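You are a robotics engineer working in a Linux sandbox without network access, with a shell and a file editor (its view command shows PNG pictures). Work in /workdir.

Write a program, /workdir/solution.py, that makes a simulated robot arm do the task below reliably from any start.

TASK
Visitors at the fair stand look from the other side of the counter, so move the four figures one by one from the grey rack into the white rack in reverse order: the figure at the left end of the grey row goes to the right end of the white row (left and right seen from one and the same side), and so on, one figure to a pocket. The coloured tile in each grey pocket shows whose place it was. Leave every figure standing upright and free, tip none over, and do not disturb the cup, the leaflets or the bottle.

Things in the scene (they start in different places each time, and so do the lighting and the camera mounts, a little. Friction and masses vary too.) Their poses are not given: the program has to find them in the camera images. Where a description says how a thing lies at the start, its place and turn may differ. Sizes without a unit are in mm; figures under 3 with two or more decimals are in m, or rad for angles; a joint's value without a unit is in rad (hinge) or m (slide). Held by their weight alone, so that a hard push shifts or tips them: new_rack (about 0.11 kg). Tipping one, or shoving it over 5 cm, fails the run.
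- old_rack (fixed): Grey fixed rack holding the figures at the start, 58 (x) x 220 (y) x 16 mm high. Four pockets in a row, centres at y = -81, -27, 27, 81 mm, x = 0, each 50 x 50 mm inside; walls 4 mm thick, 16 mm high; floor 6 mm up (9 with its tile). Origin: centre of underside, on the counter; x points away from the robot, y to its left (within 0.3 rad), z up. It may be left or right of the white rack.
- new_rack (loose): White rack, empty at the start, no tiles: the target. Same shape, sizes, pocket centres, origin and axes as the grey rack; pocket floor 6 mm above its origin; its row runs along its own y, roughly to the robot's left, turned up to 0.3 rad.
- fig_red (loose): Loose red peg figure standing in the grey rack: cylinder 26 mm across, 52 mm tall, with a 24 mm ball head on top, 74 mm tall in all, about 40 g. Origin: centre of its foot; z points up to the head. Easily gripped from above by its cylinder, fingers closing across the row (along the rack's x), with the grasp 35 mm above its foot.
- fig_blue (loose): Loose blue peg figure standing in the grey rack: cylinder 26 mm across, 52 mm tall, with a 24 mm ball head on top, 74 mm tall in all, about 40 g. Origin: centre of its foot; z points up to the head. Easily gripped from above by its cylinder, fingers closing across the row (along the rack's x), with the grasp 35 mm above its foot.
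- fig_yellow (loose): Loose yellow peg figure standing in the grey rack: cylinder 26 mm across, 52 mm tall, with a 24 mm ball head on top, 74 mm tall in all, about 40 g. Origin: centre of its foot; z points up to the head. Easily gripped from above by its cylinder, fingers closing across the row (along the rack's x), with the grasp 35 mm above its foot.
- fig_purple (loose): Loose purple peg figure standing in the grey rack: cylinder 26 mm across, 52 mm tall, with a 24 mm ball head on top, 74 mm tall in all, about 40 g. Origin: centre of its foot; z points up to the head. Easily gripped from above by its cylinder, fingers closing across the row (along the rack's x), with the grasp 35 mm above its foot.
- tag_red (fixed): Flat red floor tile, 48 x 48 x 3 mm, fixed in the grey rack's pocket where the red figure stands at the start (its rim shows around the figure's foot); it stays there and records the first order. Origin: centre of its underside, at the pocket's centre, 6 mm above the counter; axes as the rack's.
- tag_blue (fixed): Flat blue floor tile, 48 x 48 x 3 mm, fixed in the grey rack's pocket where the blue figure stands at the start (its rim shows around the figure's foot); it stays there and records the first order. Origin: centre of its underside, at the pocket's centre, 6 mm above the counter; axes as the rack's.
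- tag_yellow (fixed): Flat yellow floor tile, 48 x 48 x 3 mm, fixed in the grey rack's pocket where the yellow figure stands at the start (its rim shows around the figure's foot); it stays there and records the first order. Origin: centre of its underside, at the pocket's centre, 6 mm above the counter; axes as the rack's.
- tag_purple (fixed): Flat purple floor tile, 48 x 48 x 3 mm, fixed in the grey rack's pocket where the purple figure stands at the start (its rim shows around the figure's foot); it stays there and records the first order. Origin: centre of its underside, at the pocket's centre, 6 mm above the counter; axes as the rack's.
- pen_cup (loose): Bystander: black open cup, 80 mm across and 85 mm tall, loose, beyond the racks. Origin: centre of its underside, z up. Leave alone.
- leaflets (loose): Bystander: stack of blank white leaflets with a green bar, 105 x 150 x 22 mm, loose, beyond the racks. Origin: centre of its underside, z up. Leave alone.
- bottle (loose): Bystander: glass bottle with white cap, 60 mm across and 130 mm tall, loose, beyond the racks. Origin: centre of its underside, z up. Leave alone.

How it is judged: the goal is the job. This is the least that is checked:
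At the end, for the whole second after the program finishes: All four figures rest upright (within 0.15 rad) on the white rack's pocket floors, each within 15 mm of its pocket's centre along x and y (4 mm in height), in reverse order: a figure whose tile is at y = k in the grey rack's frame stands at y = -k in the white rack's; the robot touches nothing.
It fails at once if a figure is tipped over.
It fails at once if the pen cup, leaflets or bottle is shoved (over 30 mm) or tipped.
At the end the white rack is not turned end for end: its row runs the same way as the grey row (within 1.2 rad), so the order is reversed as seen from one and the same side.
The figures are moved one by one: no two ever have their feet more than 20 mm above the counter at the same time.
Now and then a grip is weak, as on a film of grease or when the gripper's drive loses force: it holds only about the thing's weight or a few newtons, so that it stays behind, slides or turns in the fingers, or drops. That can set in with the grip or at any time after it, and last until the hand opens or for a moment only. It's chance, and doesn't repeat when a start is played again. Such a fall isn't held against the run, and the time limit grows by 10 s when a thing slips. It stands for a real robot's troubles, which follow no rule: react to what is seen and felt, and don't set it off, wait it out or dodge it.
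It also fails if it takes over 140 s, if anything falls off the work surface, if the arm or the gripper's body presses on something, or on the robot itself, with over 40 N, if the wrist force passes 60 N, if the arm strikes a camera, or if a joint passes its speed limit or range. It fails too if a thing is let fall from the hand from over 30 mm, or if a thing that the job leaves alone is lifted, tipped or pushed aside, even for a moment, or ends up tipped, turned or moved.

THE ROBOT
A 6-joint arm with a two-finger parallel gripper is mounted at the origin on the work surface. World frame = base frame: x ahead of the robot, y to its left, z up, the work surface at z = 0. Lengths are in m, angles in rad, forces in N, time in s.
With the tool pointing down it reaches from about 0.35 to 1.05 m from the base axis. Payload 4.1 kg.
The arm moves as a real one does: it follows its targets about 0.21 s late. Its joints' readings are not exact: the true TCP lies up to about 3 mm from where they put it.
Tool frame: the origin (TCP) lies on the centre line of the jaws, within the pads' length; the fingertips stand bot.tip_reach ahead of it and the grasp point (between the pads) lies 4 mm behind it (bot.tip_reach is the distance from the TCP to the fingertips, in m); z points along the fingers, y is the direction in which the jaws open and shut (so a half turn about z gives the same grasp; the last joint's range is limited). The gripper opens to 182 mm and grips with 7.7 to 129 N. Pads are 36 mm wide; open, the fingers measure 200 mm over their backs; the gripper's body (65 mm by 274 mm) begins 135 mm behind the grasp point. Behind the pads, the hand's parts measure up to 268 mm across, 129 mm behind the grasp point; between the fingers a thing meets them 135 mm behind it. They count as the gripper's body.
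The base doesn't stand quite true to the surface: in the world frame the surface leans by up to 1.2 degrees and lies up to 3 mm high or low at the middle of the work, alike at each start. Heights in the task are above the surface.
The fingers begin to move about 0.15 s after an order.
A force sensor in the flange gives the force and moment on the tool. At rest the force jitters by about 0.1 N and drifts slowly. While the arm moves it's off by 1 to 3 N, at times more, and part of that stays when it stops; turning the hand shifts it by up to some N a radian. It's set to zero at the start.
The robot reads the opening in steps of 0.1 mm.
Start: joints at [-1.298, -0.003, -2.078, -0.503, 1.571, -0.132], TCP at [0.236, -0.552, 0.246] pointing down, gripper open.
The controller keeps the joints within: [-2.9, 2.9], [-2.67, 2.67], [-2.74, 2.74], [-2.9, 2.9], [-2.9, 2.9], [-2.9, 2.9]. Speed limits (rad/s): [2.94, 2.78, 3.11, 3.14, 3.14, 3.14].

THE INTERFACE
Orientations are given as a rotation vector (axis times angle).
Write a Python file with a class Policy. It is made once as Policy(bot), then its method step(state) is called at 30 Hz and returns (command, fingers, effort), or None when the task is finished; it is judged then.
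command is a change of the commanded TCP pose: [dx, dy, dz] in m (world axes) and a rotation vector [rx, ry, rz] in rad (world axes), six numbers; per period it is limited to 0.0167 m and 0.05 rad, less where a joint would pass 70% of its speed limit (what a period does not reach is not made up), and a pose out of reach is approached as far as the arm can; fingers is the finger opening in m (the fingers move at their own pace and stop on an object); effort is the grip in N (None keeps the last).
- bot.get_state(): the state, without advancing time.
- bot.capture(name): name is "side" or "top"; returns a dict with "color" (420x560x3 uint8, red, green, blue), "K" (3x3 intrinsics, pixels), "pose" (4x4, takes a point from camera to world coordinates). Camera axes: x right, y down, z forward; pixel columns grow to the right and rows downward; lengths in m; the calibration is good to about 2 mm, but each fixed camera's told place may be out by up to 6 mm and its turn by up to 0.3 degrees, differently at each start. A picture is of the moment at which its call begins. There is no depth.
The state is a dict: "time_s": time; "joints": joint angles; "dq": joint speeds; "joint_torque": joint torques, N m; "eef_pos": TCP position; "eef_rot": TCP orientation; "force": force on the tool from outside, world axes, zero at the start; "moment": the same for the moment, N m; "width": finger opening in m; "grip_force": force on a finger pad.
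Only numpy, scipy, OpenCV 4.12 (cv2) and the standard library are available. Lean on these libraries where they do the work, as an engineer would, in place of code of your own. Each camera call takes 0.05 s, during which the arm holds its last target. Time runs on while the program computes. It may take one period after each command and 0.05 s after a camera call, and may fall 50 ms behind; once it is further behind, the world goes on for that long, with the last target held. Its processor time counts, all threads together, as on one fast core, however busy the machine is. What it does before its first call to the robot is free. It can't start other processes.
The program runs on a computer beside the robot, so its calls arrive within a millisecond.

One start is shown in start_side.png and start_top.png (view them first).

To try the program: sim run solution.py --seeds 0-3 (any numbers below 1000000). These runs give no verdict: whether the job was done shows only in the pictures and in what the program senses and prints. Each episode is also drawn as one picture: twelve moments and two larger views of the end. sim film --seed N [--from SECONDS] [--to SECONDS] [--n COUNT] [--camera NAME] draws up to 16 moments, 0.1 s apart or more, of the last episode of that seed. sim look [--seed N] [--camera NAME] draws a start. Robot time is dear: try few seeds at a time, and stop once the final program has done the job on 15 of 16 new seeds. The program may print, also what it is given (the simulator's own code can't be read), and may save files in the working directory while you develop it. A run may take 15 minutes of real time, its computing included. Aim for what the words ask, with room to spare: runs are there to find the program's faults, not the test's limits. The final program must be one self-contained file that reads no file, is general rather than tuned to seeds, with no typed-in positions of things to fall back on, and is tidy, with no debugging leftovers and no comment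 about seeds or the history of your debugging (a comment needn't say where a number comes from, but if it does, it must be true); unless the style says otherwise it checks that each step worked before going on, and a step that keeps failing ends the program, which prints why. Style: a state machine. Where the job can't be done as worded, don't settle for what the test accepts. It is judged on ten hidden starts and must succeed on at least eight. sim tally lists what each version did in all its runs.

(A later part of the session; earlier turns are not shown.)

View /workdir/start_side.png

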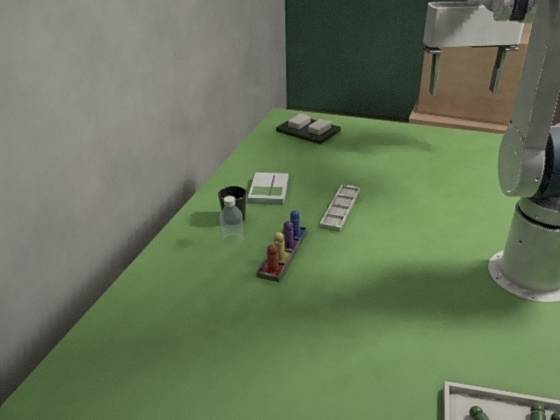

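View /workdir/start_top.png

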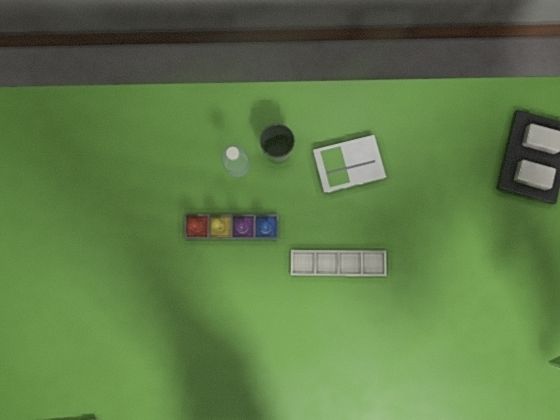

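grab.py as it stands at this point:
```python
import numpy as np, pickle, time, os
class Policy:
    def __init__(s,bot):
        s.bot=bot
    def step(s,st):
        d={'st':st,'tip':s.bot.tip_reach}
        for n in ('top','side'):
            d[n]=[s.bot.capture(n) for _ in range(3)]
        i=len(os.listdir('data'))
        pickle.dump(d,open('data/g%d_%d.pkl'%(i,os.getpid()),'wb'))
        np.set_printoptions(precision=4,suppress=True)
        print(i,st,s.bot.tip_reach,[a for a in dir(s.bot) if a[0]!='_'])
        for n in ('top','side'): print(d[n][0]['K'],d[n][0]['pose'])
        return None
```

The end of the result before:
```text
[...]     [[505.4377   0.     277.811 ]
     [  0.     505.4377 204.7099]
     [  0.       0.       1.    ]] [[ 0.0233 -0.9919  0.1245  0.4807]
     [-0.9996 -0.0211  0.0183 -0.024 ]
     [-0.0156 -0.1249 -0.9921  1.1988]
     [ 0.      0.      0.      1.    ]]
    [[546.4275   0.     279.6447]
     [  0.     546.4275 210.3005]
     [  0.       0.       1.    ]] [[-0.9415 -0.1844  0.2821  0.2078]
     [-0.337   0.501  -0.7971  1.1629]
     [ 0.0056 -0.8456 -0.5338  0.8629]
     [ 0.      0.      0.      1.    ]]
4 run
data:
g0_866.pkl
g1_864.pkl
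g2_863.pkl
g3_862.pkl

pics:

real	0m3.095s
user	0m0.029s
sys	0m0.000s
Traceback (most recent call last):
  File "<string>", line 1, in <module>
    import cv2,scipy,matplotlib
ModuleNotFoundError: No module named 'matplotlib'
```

```bash
cd /workdir; sim run grab.py --seeds 4-23 | grep -c ran; ls . pics data; cat > mont.py <<'E'
import pickle,glob,cv2,numpy as np
fs=sorted(glob.glob('data/g*.pkl'))
D=[pickle.load(open(f,'rb')) for f in fs]
for n in('top','side'):
  for k in range(2):
    im=[d[n][0]['color'][:,:,::-1] for d in D[12*k:12*k+12]]
    cv2.imwrite(f'm_{n}{k}.png',np.vstack([np.hstack(im[i*3:i*3+3]) for i in range(4)]))
d=D[0]
a=np.array([c['color'] for c in d['top']],float);print(a.std(0).mean())
E
python3 mont.py
```

View /workdir/m_top0.png

View /workdir/m_side0.png

View /workdir/m_top1.png

```text
20
.:
data
grab.py
pics
start_side.png
start_top.png

data:
g0_866.pkl
g10_3132.pkl
g11_3136.pkl
g12_4254.pkl
g13_4250.pkl
g14_4253.pkl
g15_4259.pkl
g16_5373.pkl
g17_5370.pkl
g18_5376.pkl
g19_5379.pkl
g1_864.pkl
g20_6412.pkl
g21_6428.pkl
g22_6496.pkl
g23_6499.pkl
g2_863.pkl
g3_862.pkl
g4_2011.pkl
g5_2012.pkl
g6_2009.pkl
g7_2013.pkl
g8_3139.pkl
g9_3130.pkl

pics:
1.3923374456631583
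```

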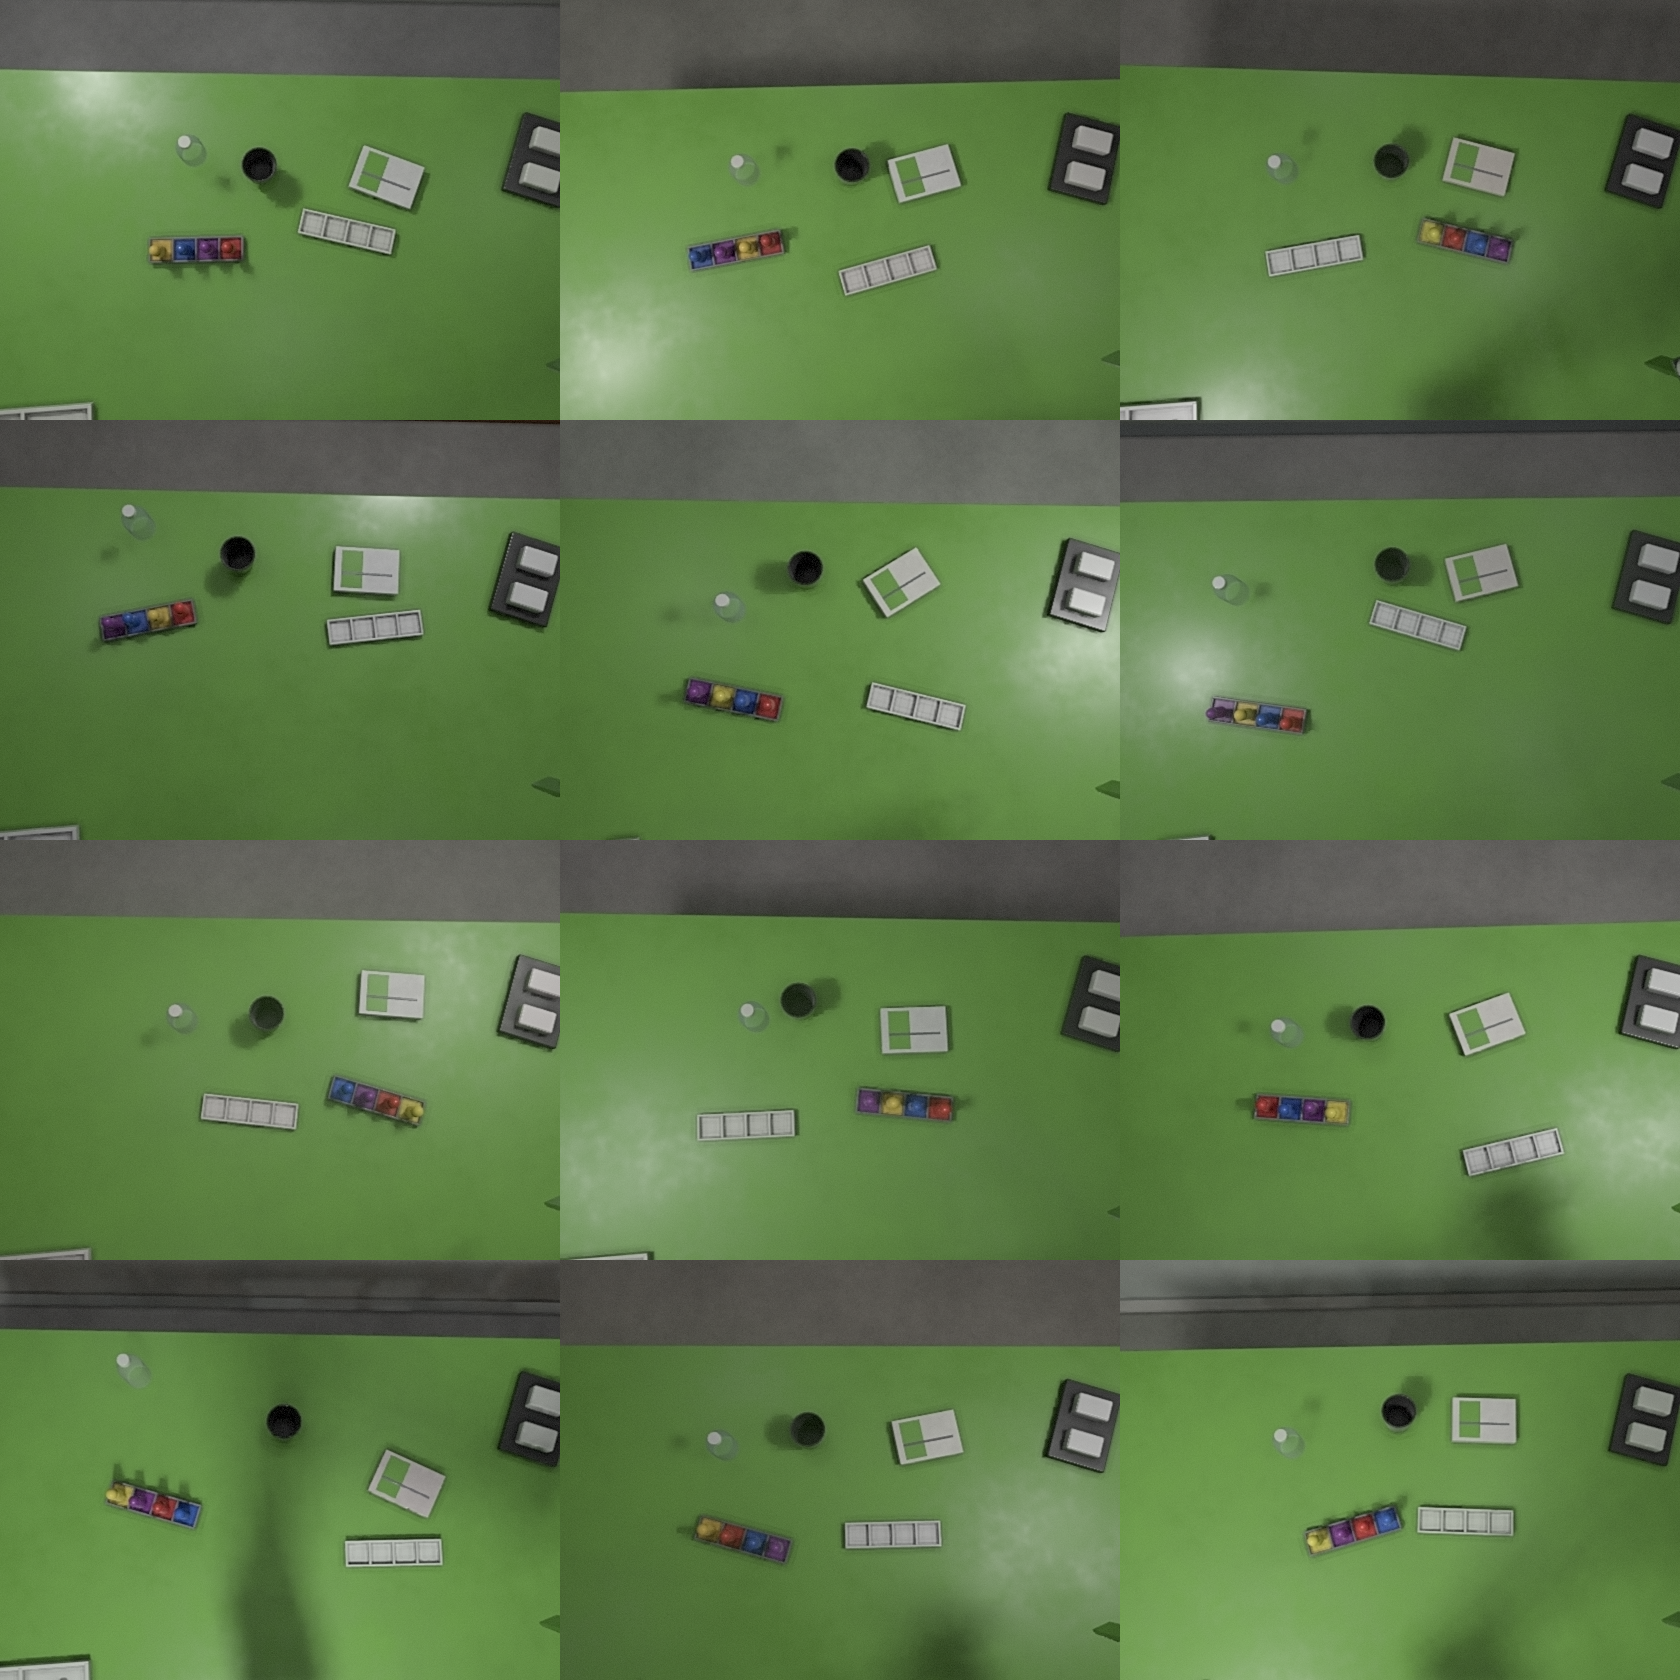

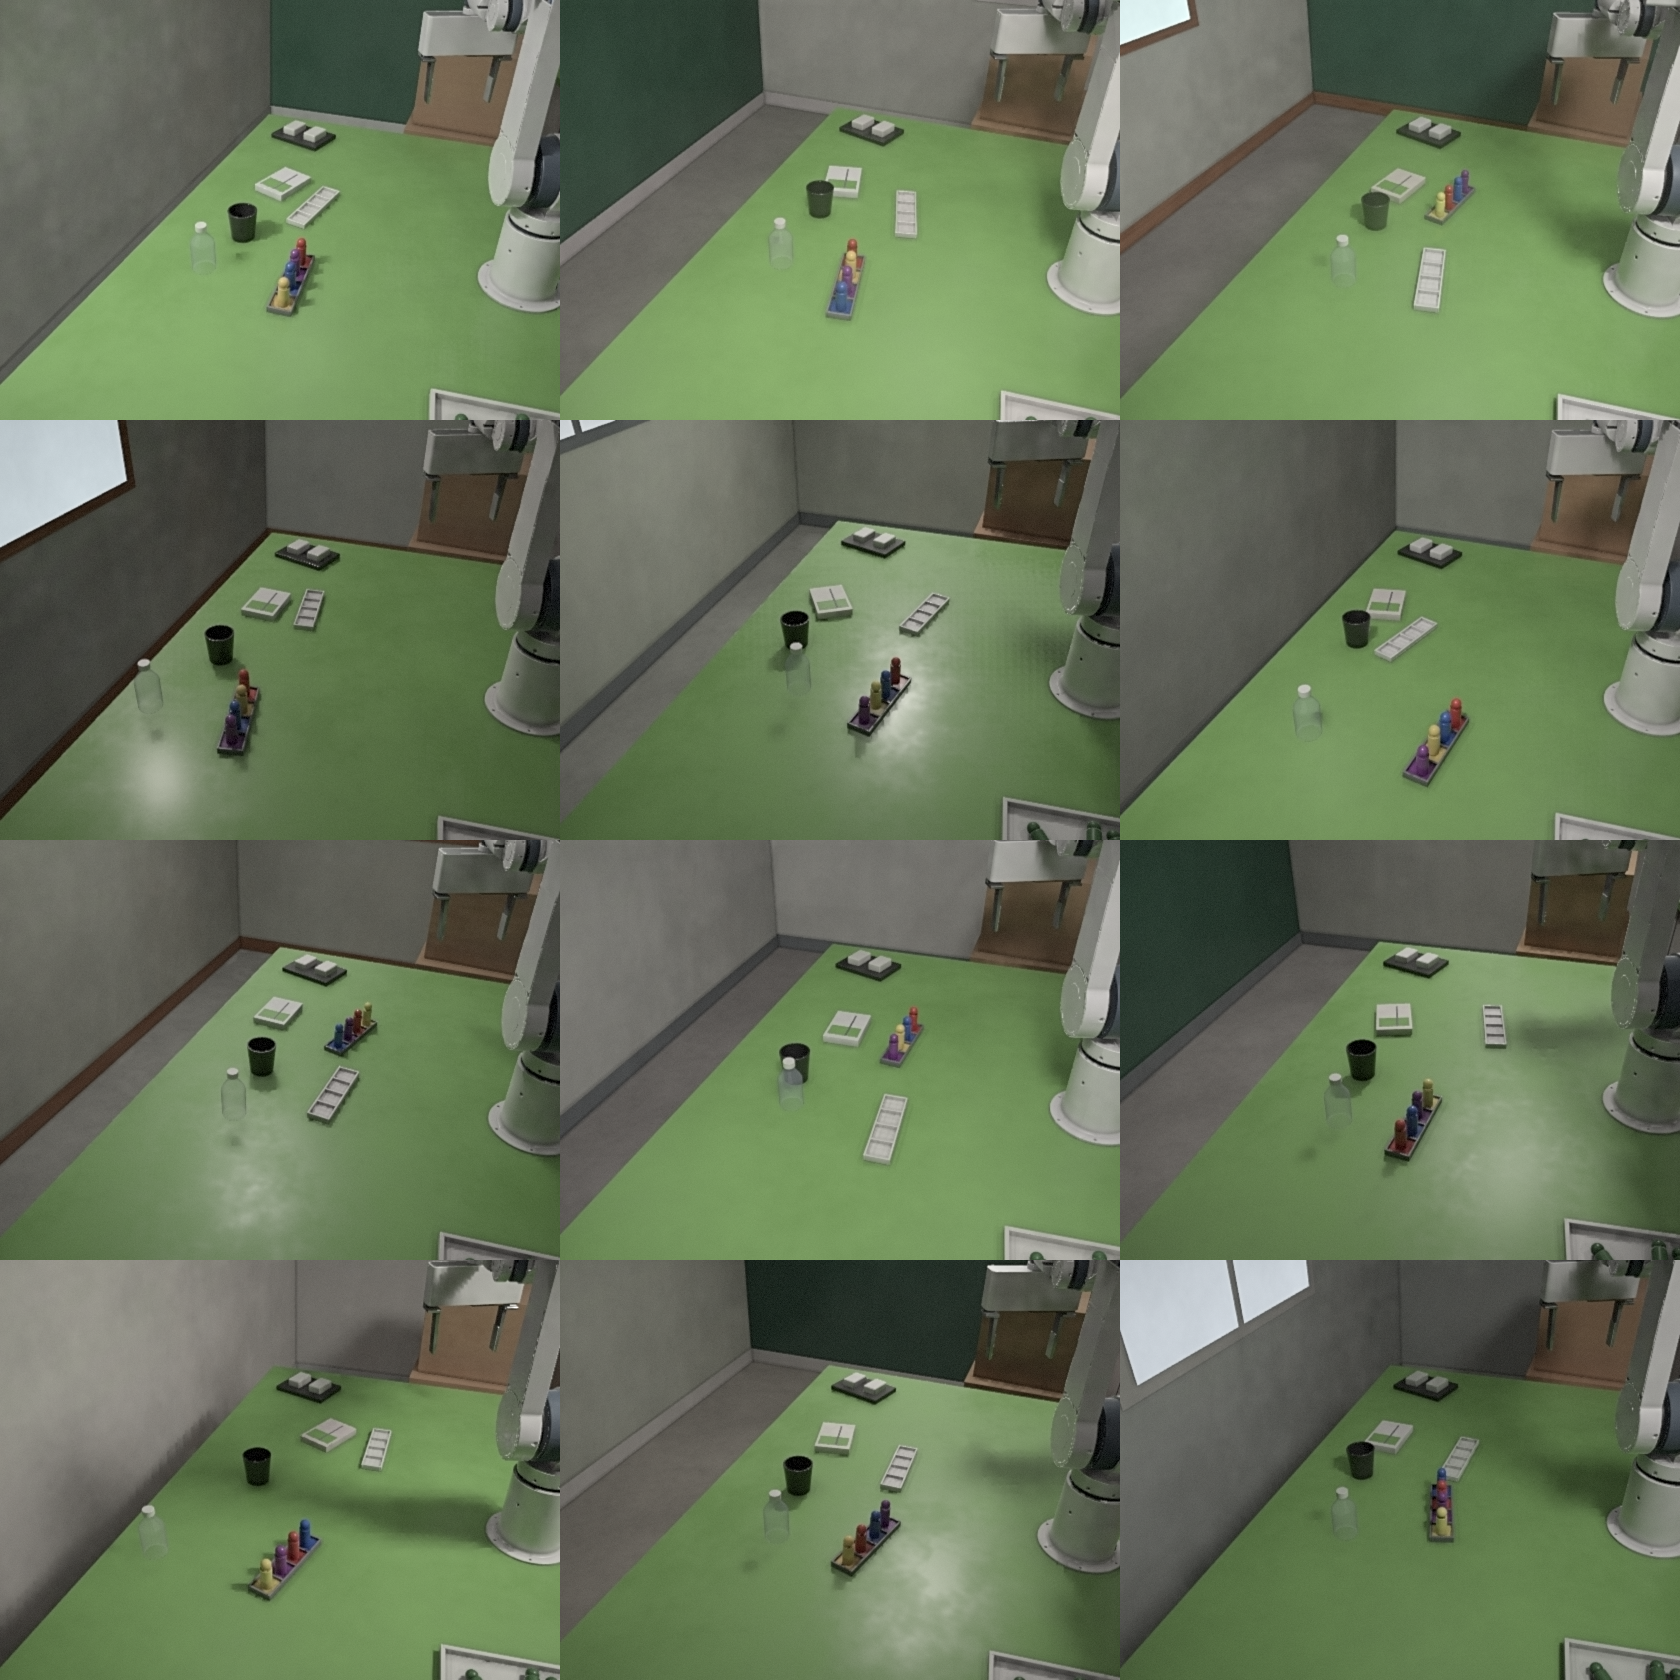

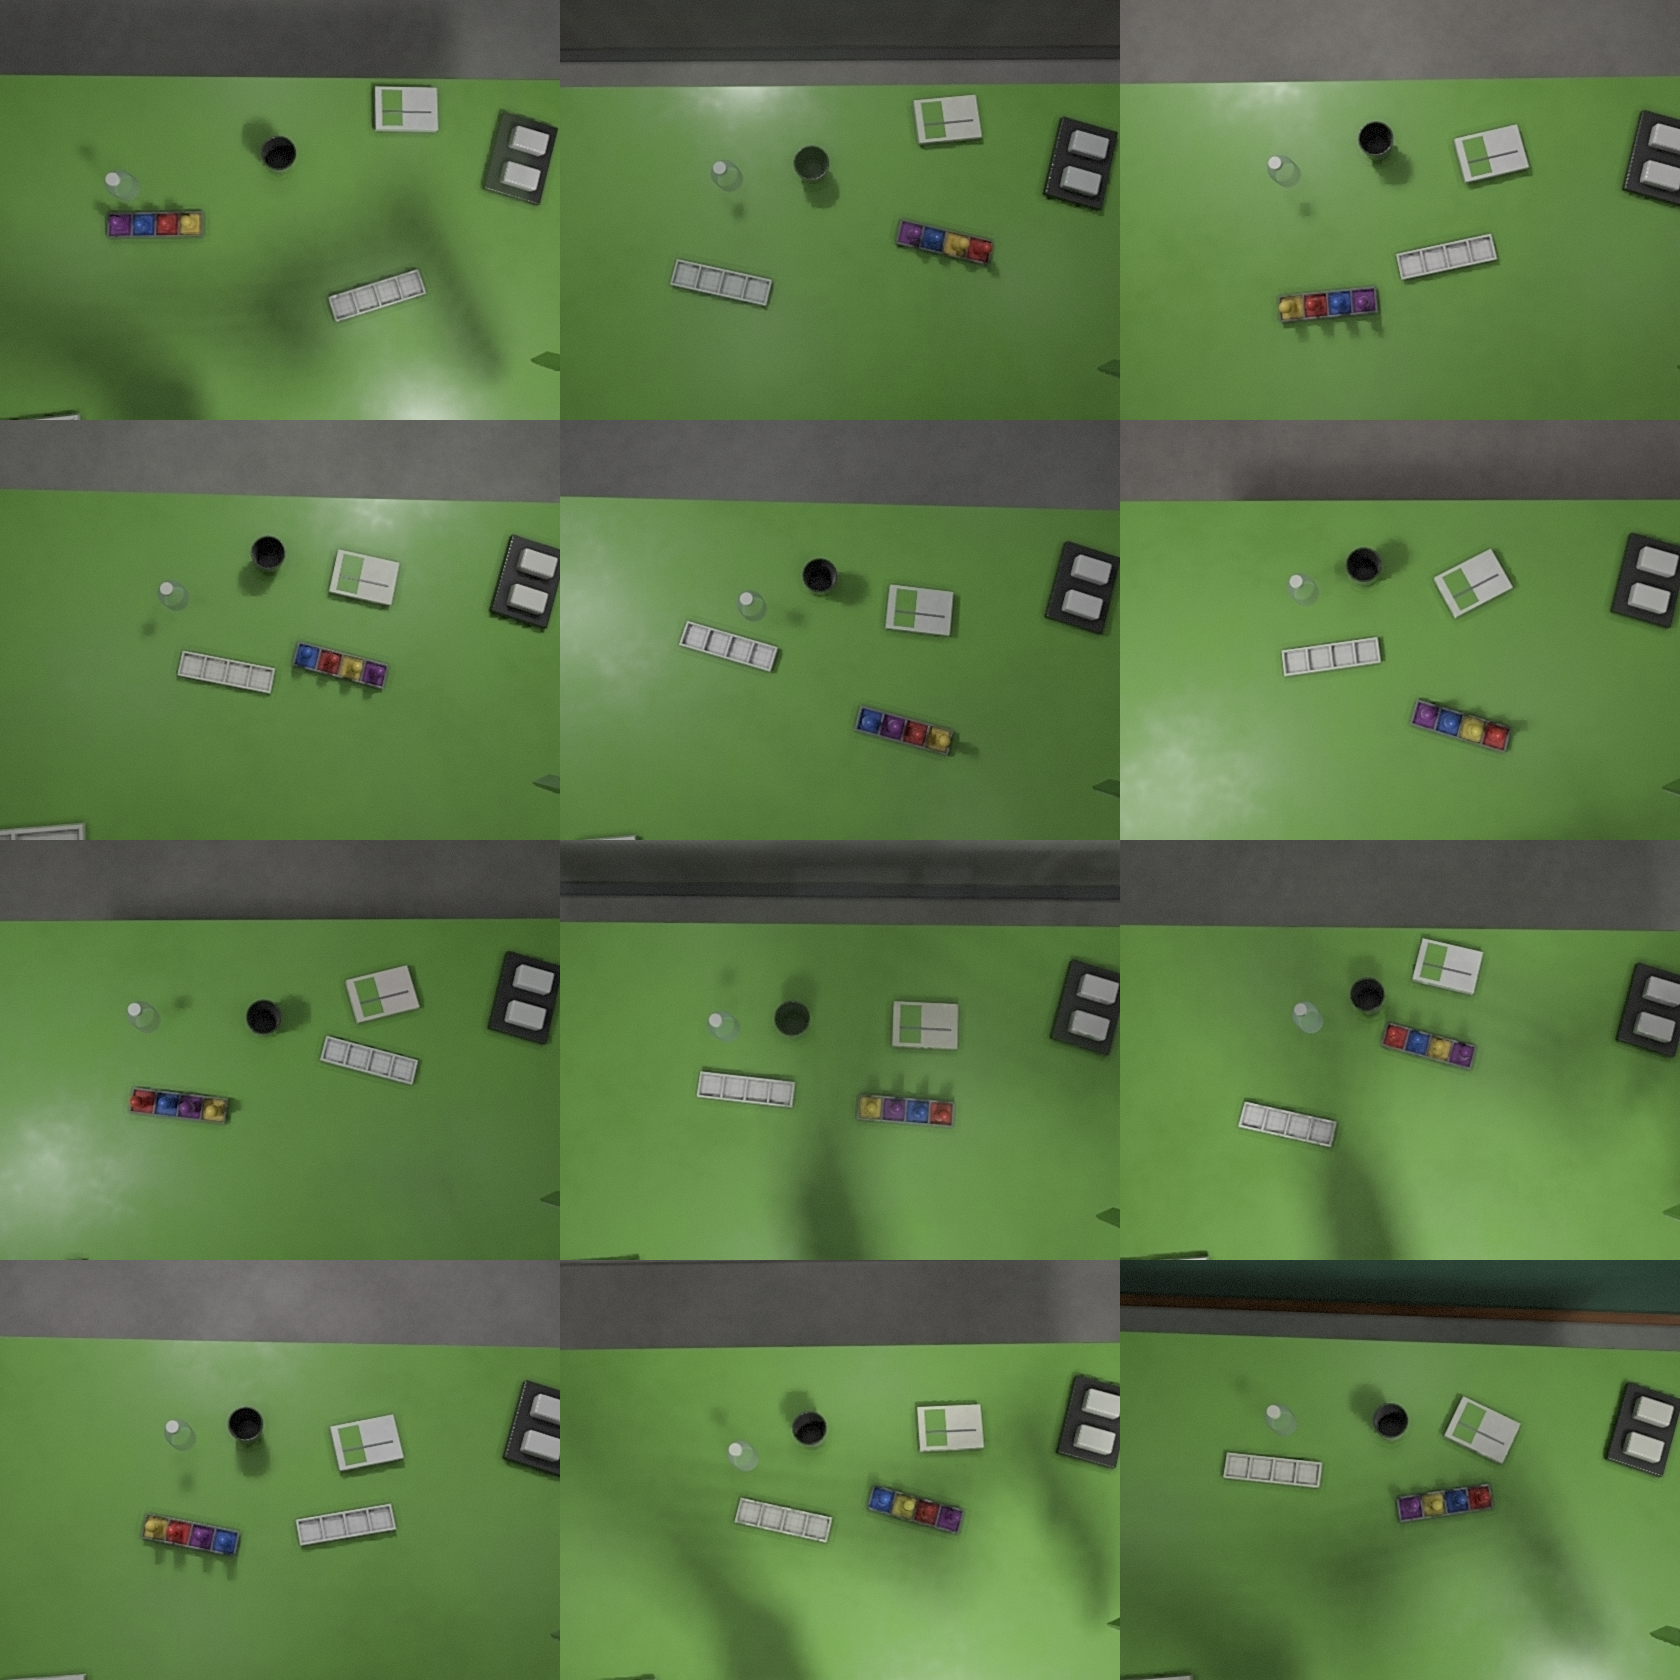

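```bash
cd /workdir; mkdir -p d2; cat > probe.py <<'E'
import numpy as np, pickle, time, os
from scipy.spatial.transform import Rotation as R
def ori(yaw,tilt=0):
    y=np.array([np.cos(yaw),np.sin(yaw),0]);z=np.array([0,0,-1.]);x=np.cross(y,z)
    return R.from_matrix(np.c_[x,y,z])*R.from_rotvec([0,tilt,0])
class Policy:
    def __init__(s,bot):
        s.bot=bot;s.g=None;s.log=[];s.shots=[]
    def step(s,st):
        s.st=st
        if s.g is None:
            s.p=st['eef_pos'].copy();s.r=R.from_rotvec(st['eef_rot']);s.w=.18;s.g=s.run()
        s.log.append((st,s.p.copy()))
        return next(s.g,None)
    def go(s,p,r,w,v=.3):
        p=np.array(p);d=p-s.p;dr=(r*s.r.inv()).as_rotvec();s.w=w
        n=int(30*1.5*max(np.linalg.norm(d)/v,np.linalg.norm(dr)/1.2,.2))
        t=np.linspace(0,1,n+1);u=np.diff(3*t**2-2*t**3)
        for k in u:
            s.p=s.p+d*k
            yield np.r_[d*k,dr*k],w,10
        s.r=r
        for _ in range(20): yield np.zeros(6),w,10
        print(np.round(s.st['time_s'],2),np.round(s.st['eef_pos']-p,4),np.round(s.st['joints'],2),s.st['width'],np.round(s.st['force'],2))
        s.shot()
    def shot(s):
        s.shots.append(dict(st=s.st,top=s.bot.capture('top'),side=s.bot.capture('side')))
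    def run(s):
        s.shot()
        yield from s.go([.5,-.2,.2],ori(0),.06)
        yield from s.go([.45,0,.12],ori(0),.06)
        yield from s.go([.45,0,.12],ori(0),.0)
        yield from s.go([.45,0,.12],ori(np.pi/2),.06)
        yield from s.go([.5,0,.15],ori(np.pi/2,-.6),.06)
        yield from s.go([.5,0,.15],ori(np.pi/2,.6),.06)
        yield from s.go([.5,0,.15],ori(np.pi/4,.6),.06)
        yield from s.go([.5,0,.15],ori(0,.6),.06)
        yield from s.go([.5,0,.15],ori(0,-.6),.06)
        yield from s.go([.5,0,.15],ori(0,-.6),.0)
        pickle.dump((s.shots,s.log),open('d2/p%d.pkl'%os.getpid(),'wb'))
E
sim run probe.py --seeds 2; cat > v.py <<'E'
import pickle,glob,cv2,numpy as np
S,L=pickle.load(open(sorted(glob.glob('d2/p*'))[-1],'rb'))
rows=[]
for n in('top','side'):
  im=[]
  for s in S[1:]:
    c=s[n];P=np.linalg.inv(c['pose']);x=c['K']@(P[:3,:3]@s['st']['eef_pos']+P[:3,3]);u,v=x[:2]/x[2]
    t=cv2.getRectSubPix(c['color'],(90,90),(round(u)-.5,round(v)-.5))[:,:,::-1];t=cv2.resize(t,None,fx=4,fy=4,interpolation=cv2.INTER_CUBIC);cv2.circle(t,(182,182),2,(0,0,255),-1);im.append(t)
  rows+=[np.hstack(im[:5]),np.hstack(im[5:])]
cv2.imwrite('v.png',np.vstack(rows))
E
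python3 v.py; ls . pics
```

View /workdir/v.png

```text
seed 2: ran (21.77 s)
  peaks (forces smoothed over 0.04 s; joint_speed as a share of its limit): {'wrist_N': 2.11, 'joint_speed': 0.68}
  printed:
    4.17 [-0.0002 -0.0008  0.0007] [-0.53 -0.08 -2.28 -0.63  1.57 -2.1 ] 0.059972 [-2.24  0.97  0.27]
    6.03 [ 0.0004 -0.0008  0.001 ] [-0.18 -0.12 -2.57 -0.88  1.57 -1.75] 0.059972 [-2.05  1.44  0.58]
    7.1 [ 0.0001 -0.0004  0.0007] [-0.18 -0.12 -2.57 -0.88  1.57 -1.75] 0.000464 [-1.87  1.1   0.26]
    9.8 [0.0023 0.1027 0.0006] [ 0.11 -0.07 -2.53 -0.89  1.48 -2.89] 0.059972 [-2.4  -0.59  0.29]
    11.3 [ 0.0094  0.1066 -0.0013] [ 0.15  0.39 -2.74 -2.08  1.4  -2.88] 0.059972 [-2.31 -0.09 -0.07]
    13.57 [ 0.0066  0.1204 -0.003 ] [ 0.11  0.34 -1.73  0.14  1.53 -2.89] 0.059972 [-2.28 -0.17  0.47]
    15.3 [ 0.0071  0.1207 -0.0029] [-0.1   0.25 -1.9   0.01  1.87 -2.43] 0.059972 [-2.09  0.71  0.59]
    17.03 [ 0.0071  0.1206 -0.003 ] [-0.26  0.05 -2.3  -0.47  2.15 -1.8 ] 0.059972 [-1.6   0.26 -0.1 ]
    19.3 [ 0.0068  0.1204 -0.0029] [ 0.35  0.15 -2.13 -0.39  1.09 -0.95] 0.059972 [-1.72  1.76 -0.71]
    20.37 [ 0.0069  0.1206 -0.0029] [ 0.35  0.15 -2.13 -0.39  1.09 -0.95] 0.000464 [-2.    1.74 -0.9 ]
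seed 2 drawn, picture: /workdir/pics/film_25_2.png
1 run
.:
d2
data
grab.py
m_side0.png
m_side1.png
m_top0.png
m_top1.png
mont.py
pics
probe.py
start_side.png
start_top.png
v.png
v.py

pics:
film_25_2.png
```

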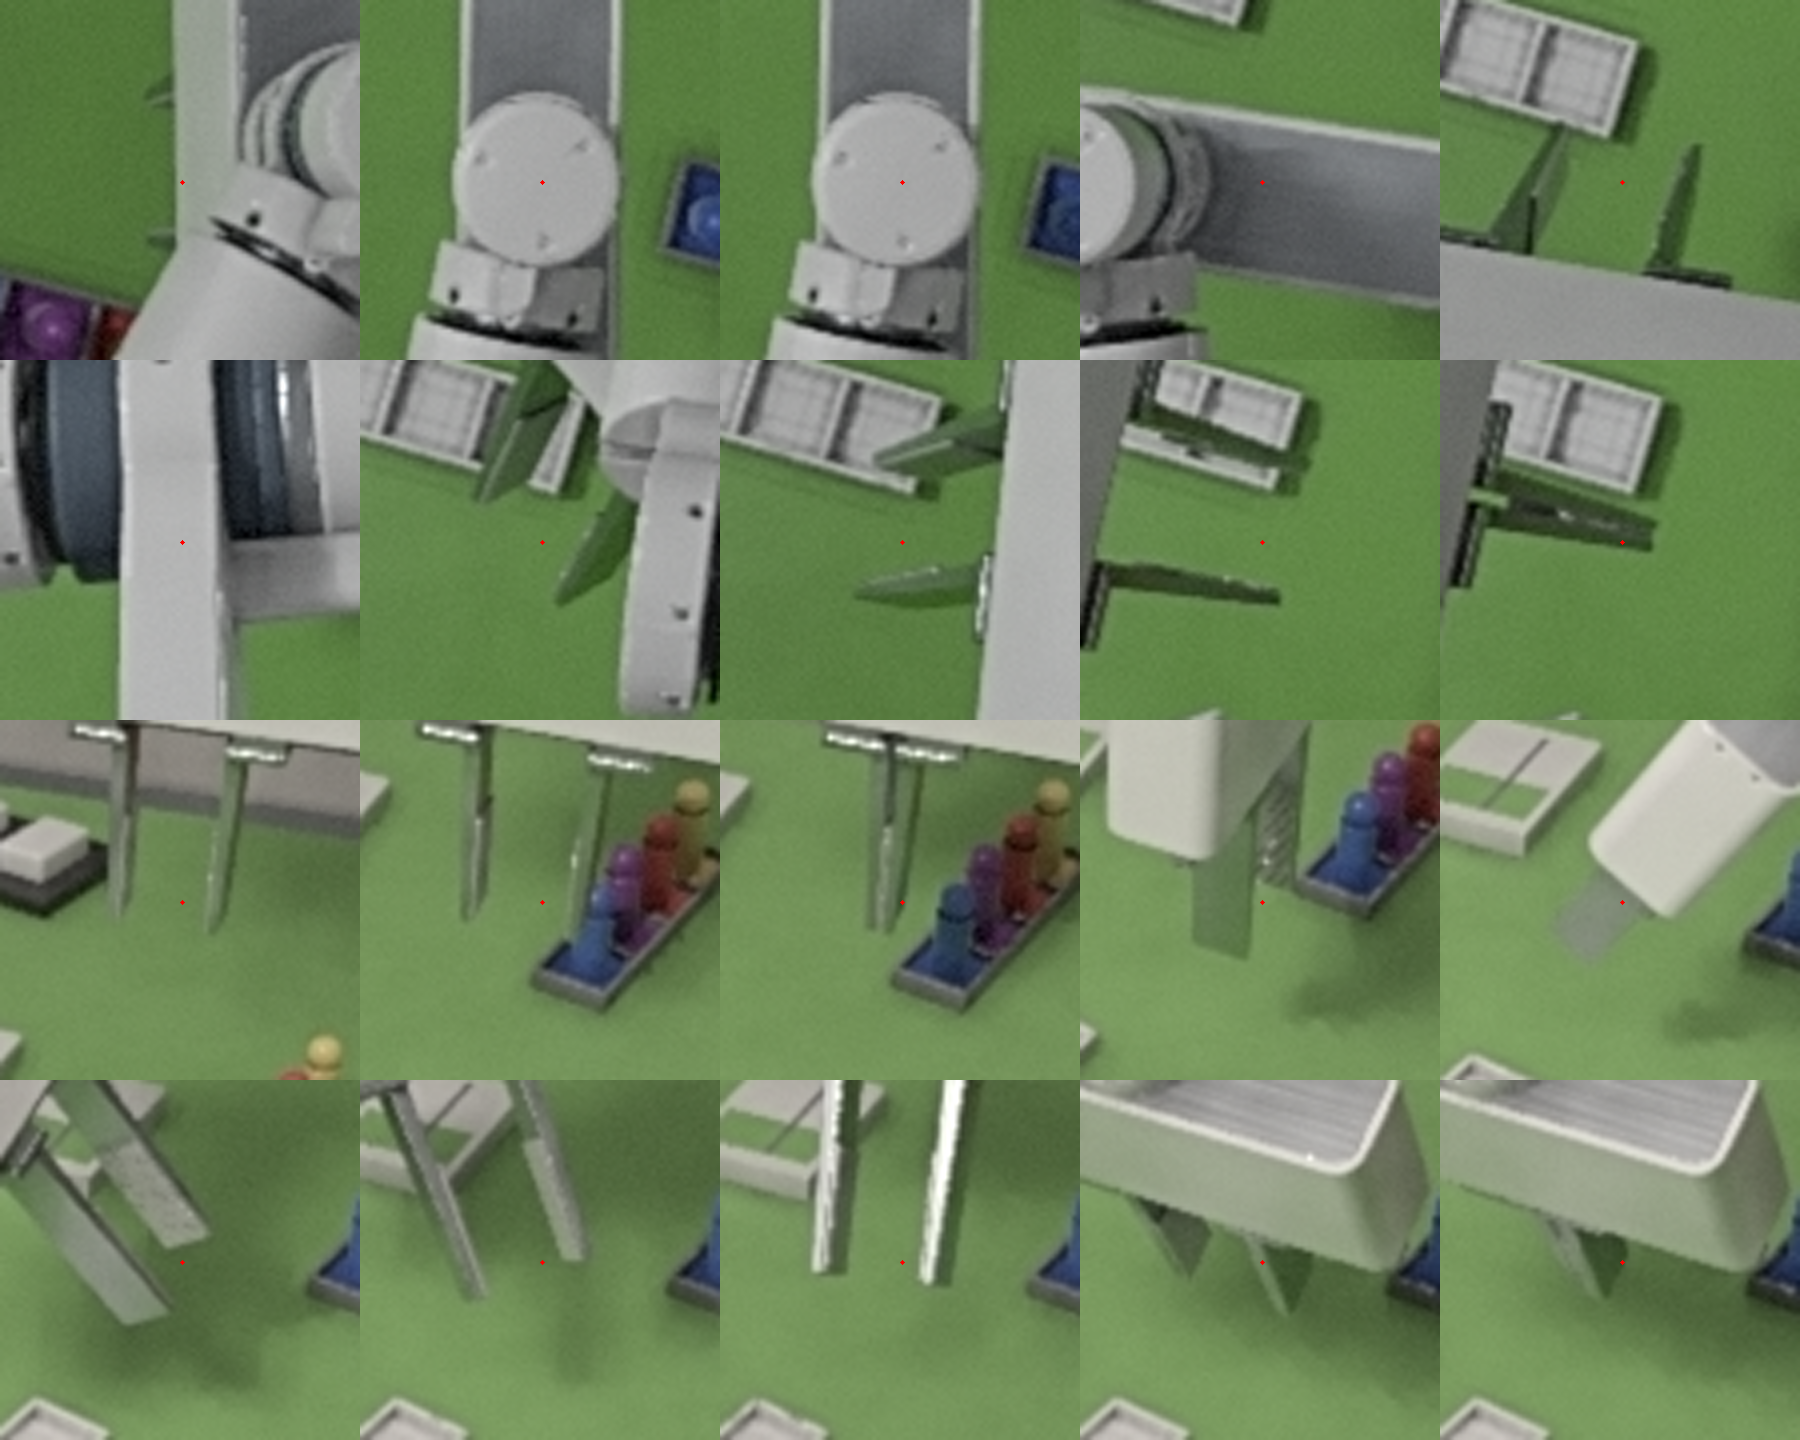

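```bash
cd /workdir; cat > z.py <<'E'
import pickle,glob,cv2,numpy as np
fs=sorted(glob.glob('data/g*.pkl'))
T=[];S=[]
for f in fs[:12]:
    d=pickle.load(open(f,'rb'))
    for n,o in(('top',T),('side',S)):
        a=np.mean([c['color'] for c in d[n]],0).astype(np.uint8)
        h=cv2.cvtColor(a,cv2.COLOR_RGB2HSV)
        m=(h[...,0]>100)&(h[...,0]<160)&(h[...,1]>110)&(h[...,2]>35)
        m[:140]=0;m[:,470:]=0
        m|=((h[...,0]<6)|(h[...,0]>172))&(h[...,1]>150)&(np.arange(420)[:,None]>140)&(np.arange(560)<450)&(np.arange(560)>90)
        v,u=np.nonzero(m)
        t=cv2.getRectSubPix(a,(120,56) if n=='top' else (80,100),(int(np.median(u))+.5,int(np.median(v))+.5))
        o.append(cv2.resize(t[...,::-1],None,fx=5,fy=5,interpolation=cv2.INTER_CUBIC))
cv2.imwrite('v.png',np.vstack([np.hstack(T[i*3:i*3+3]) for i in range(4)]))
cv2.imwrite('v2.png',np.vstack([np.hstack(S[i*4:i*4+4]) for i in range(3)]))
E
python3 z.py
```

View /workdir/v.png

View /workdir/v2.png

View /workdir/pics/film_25_2.png

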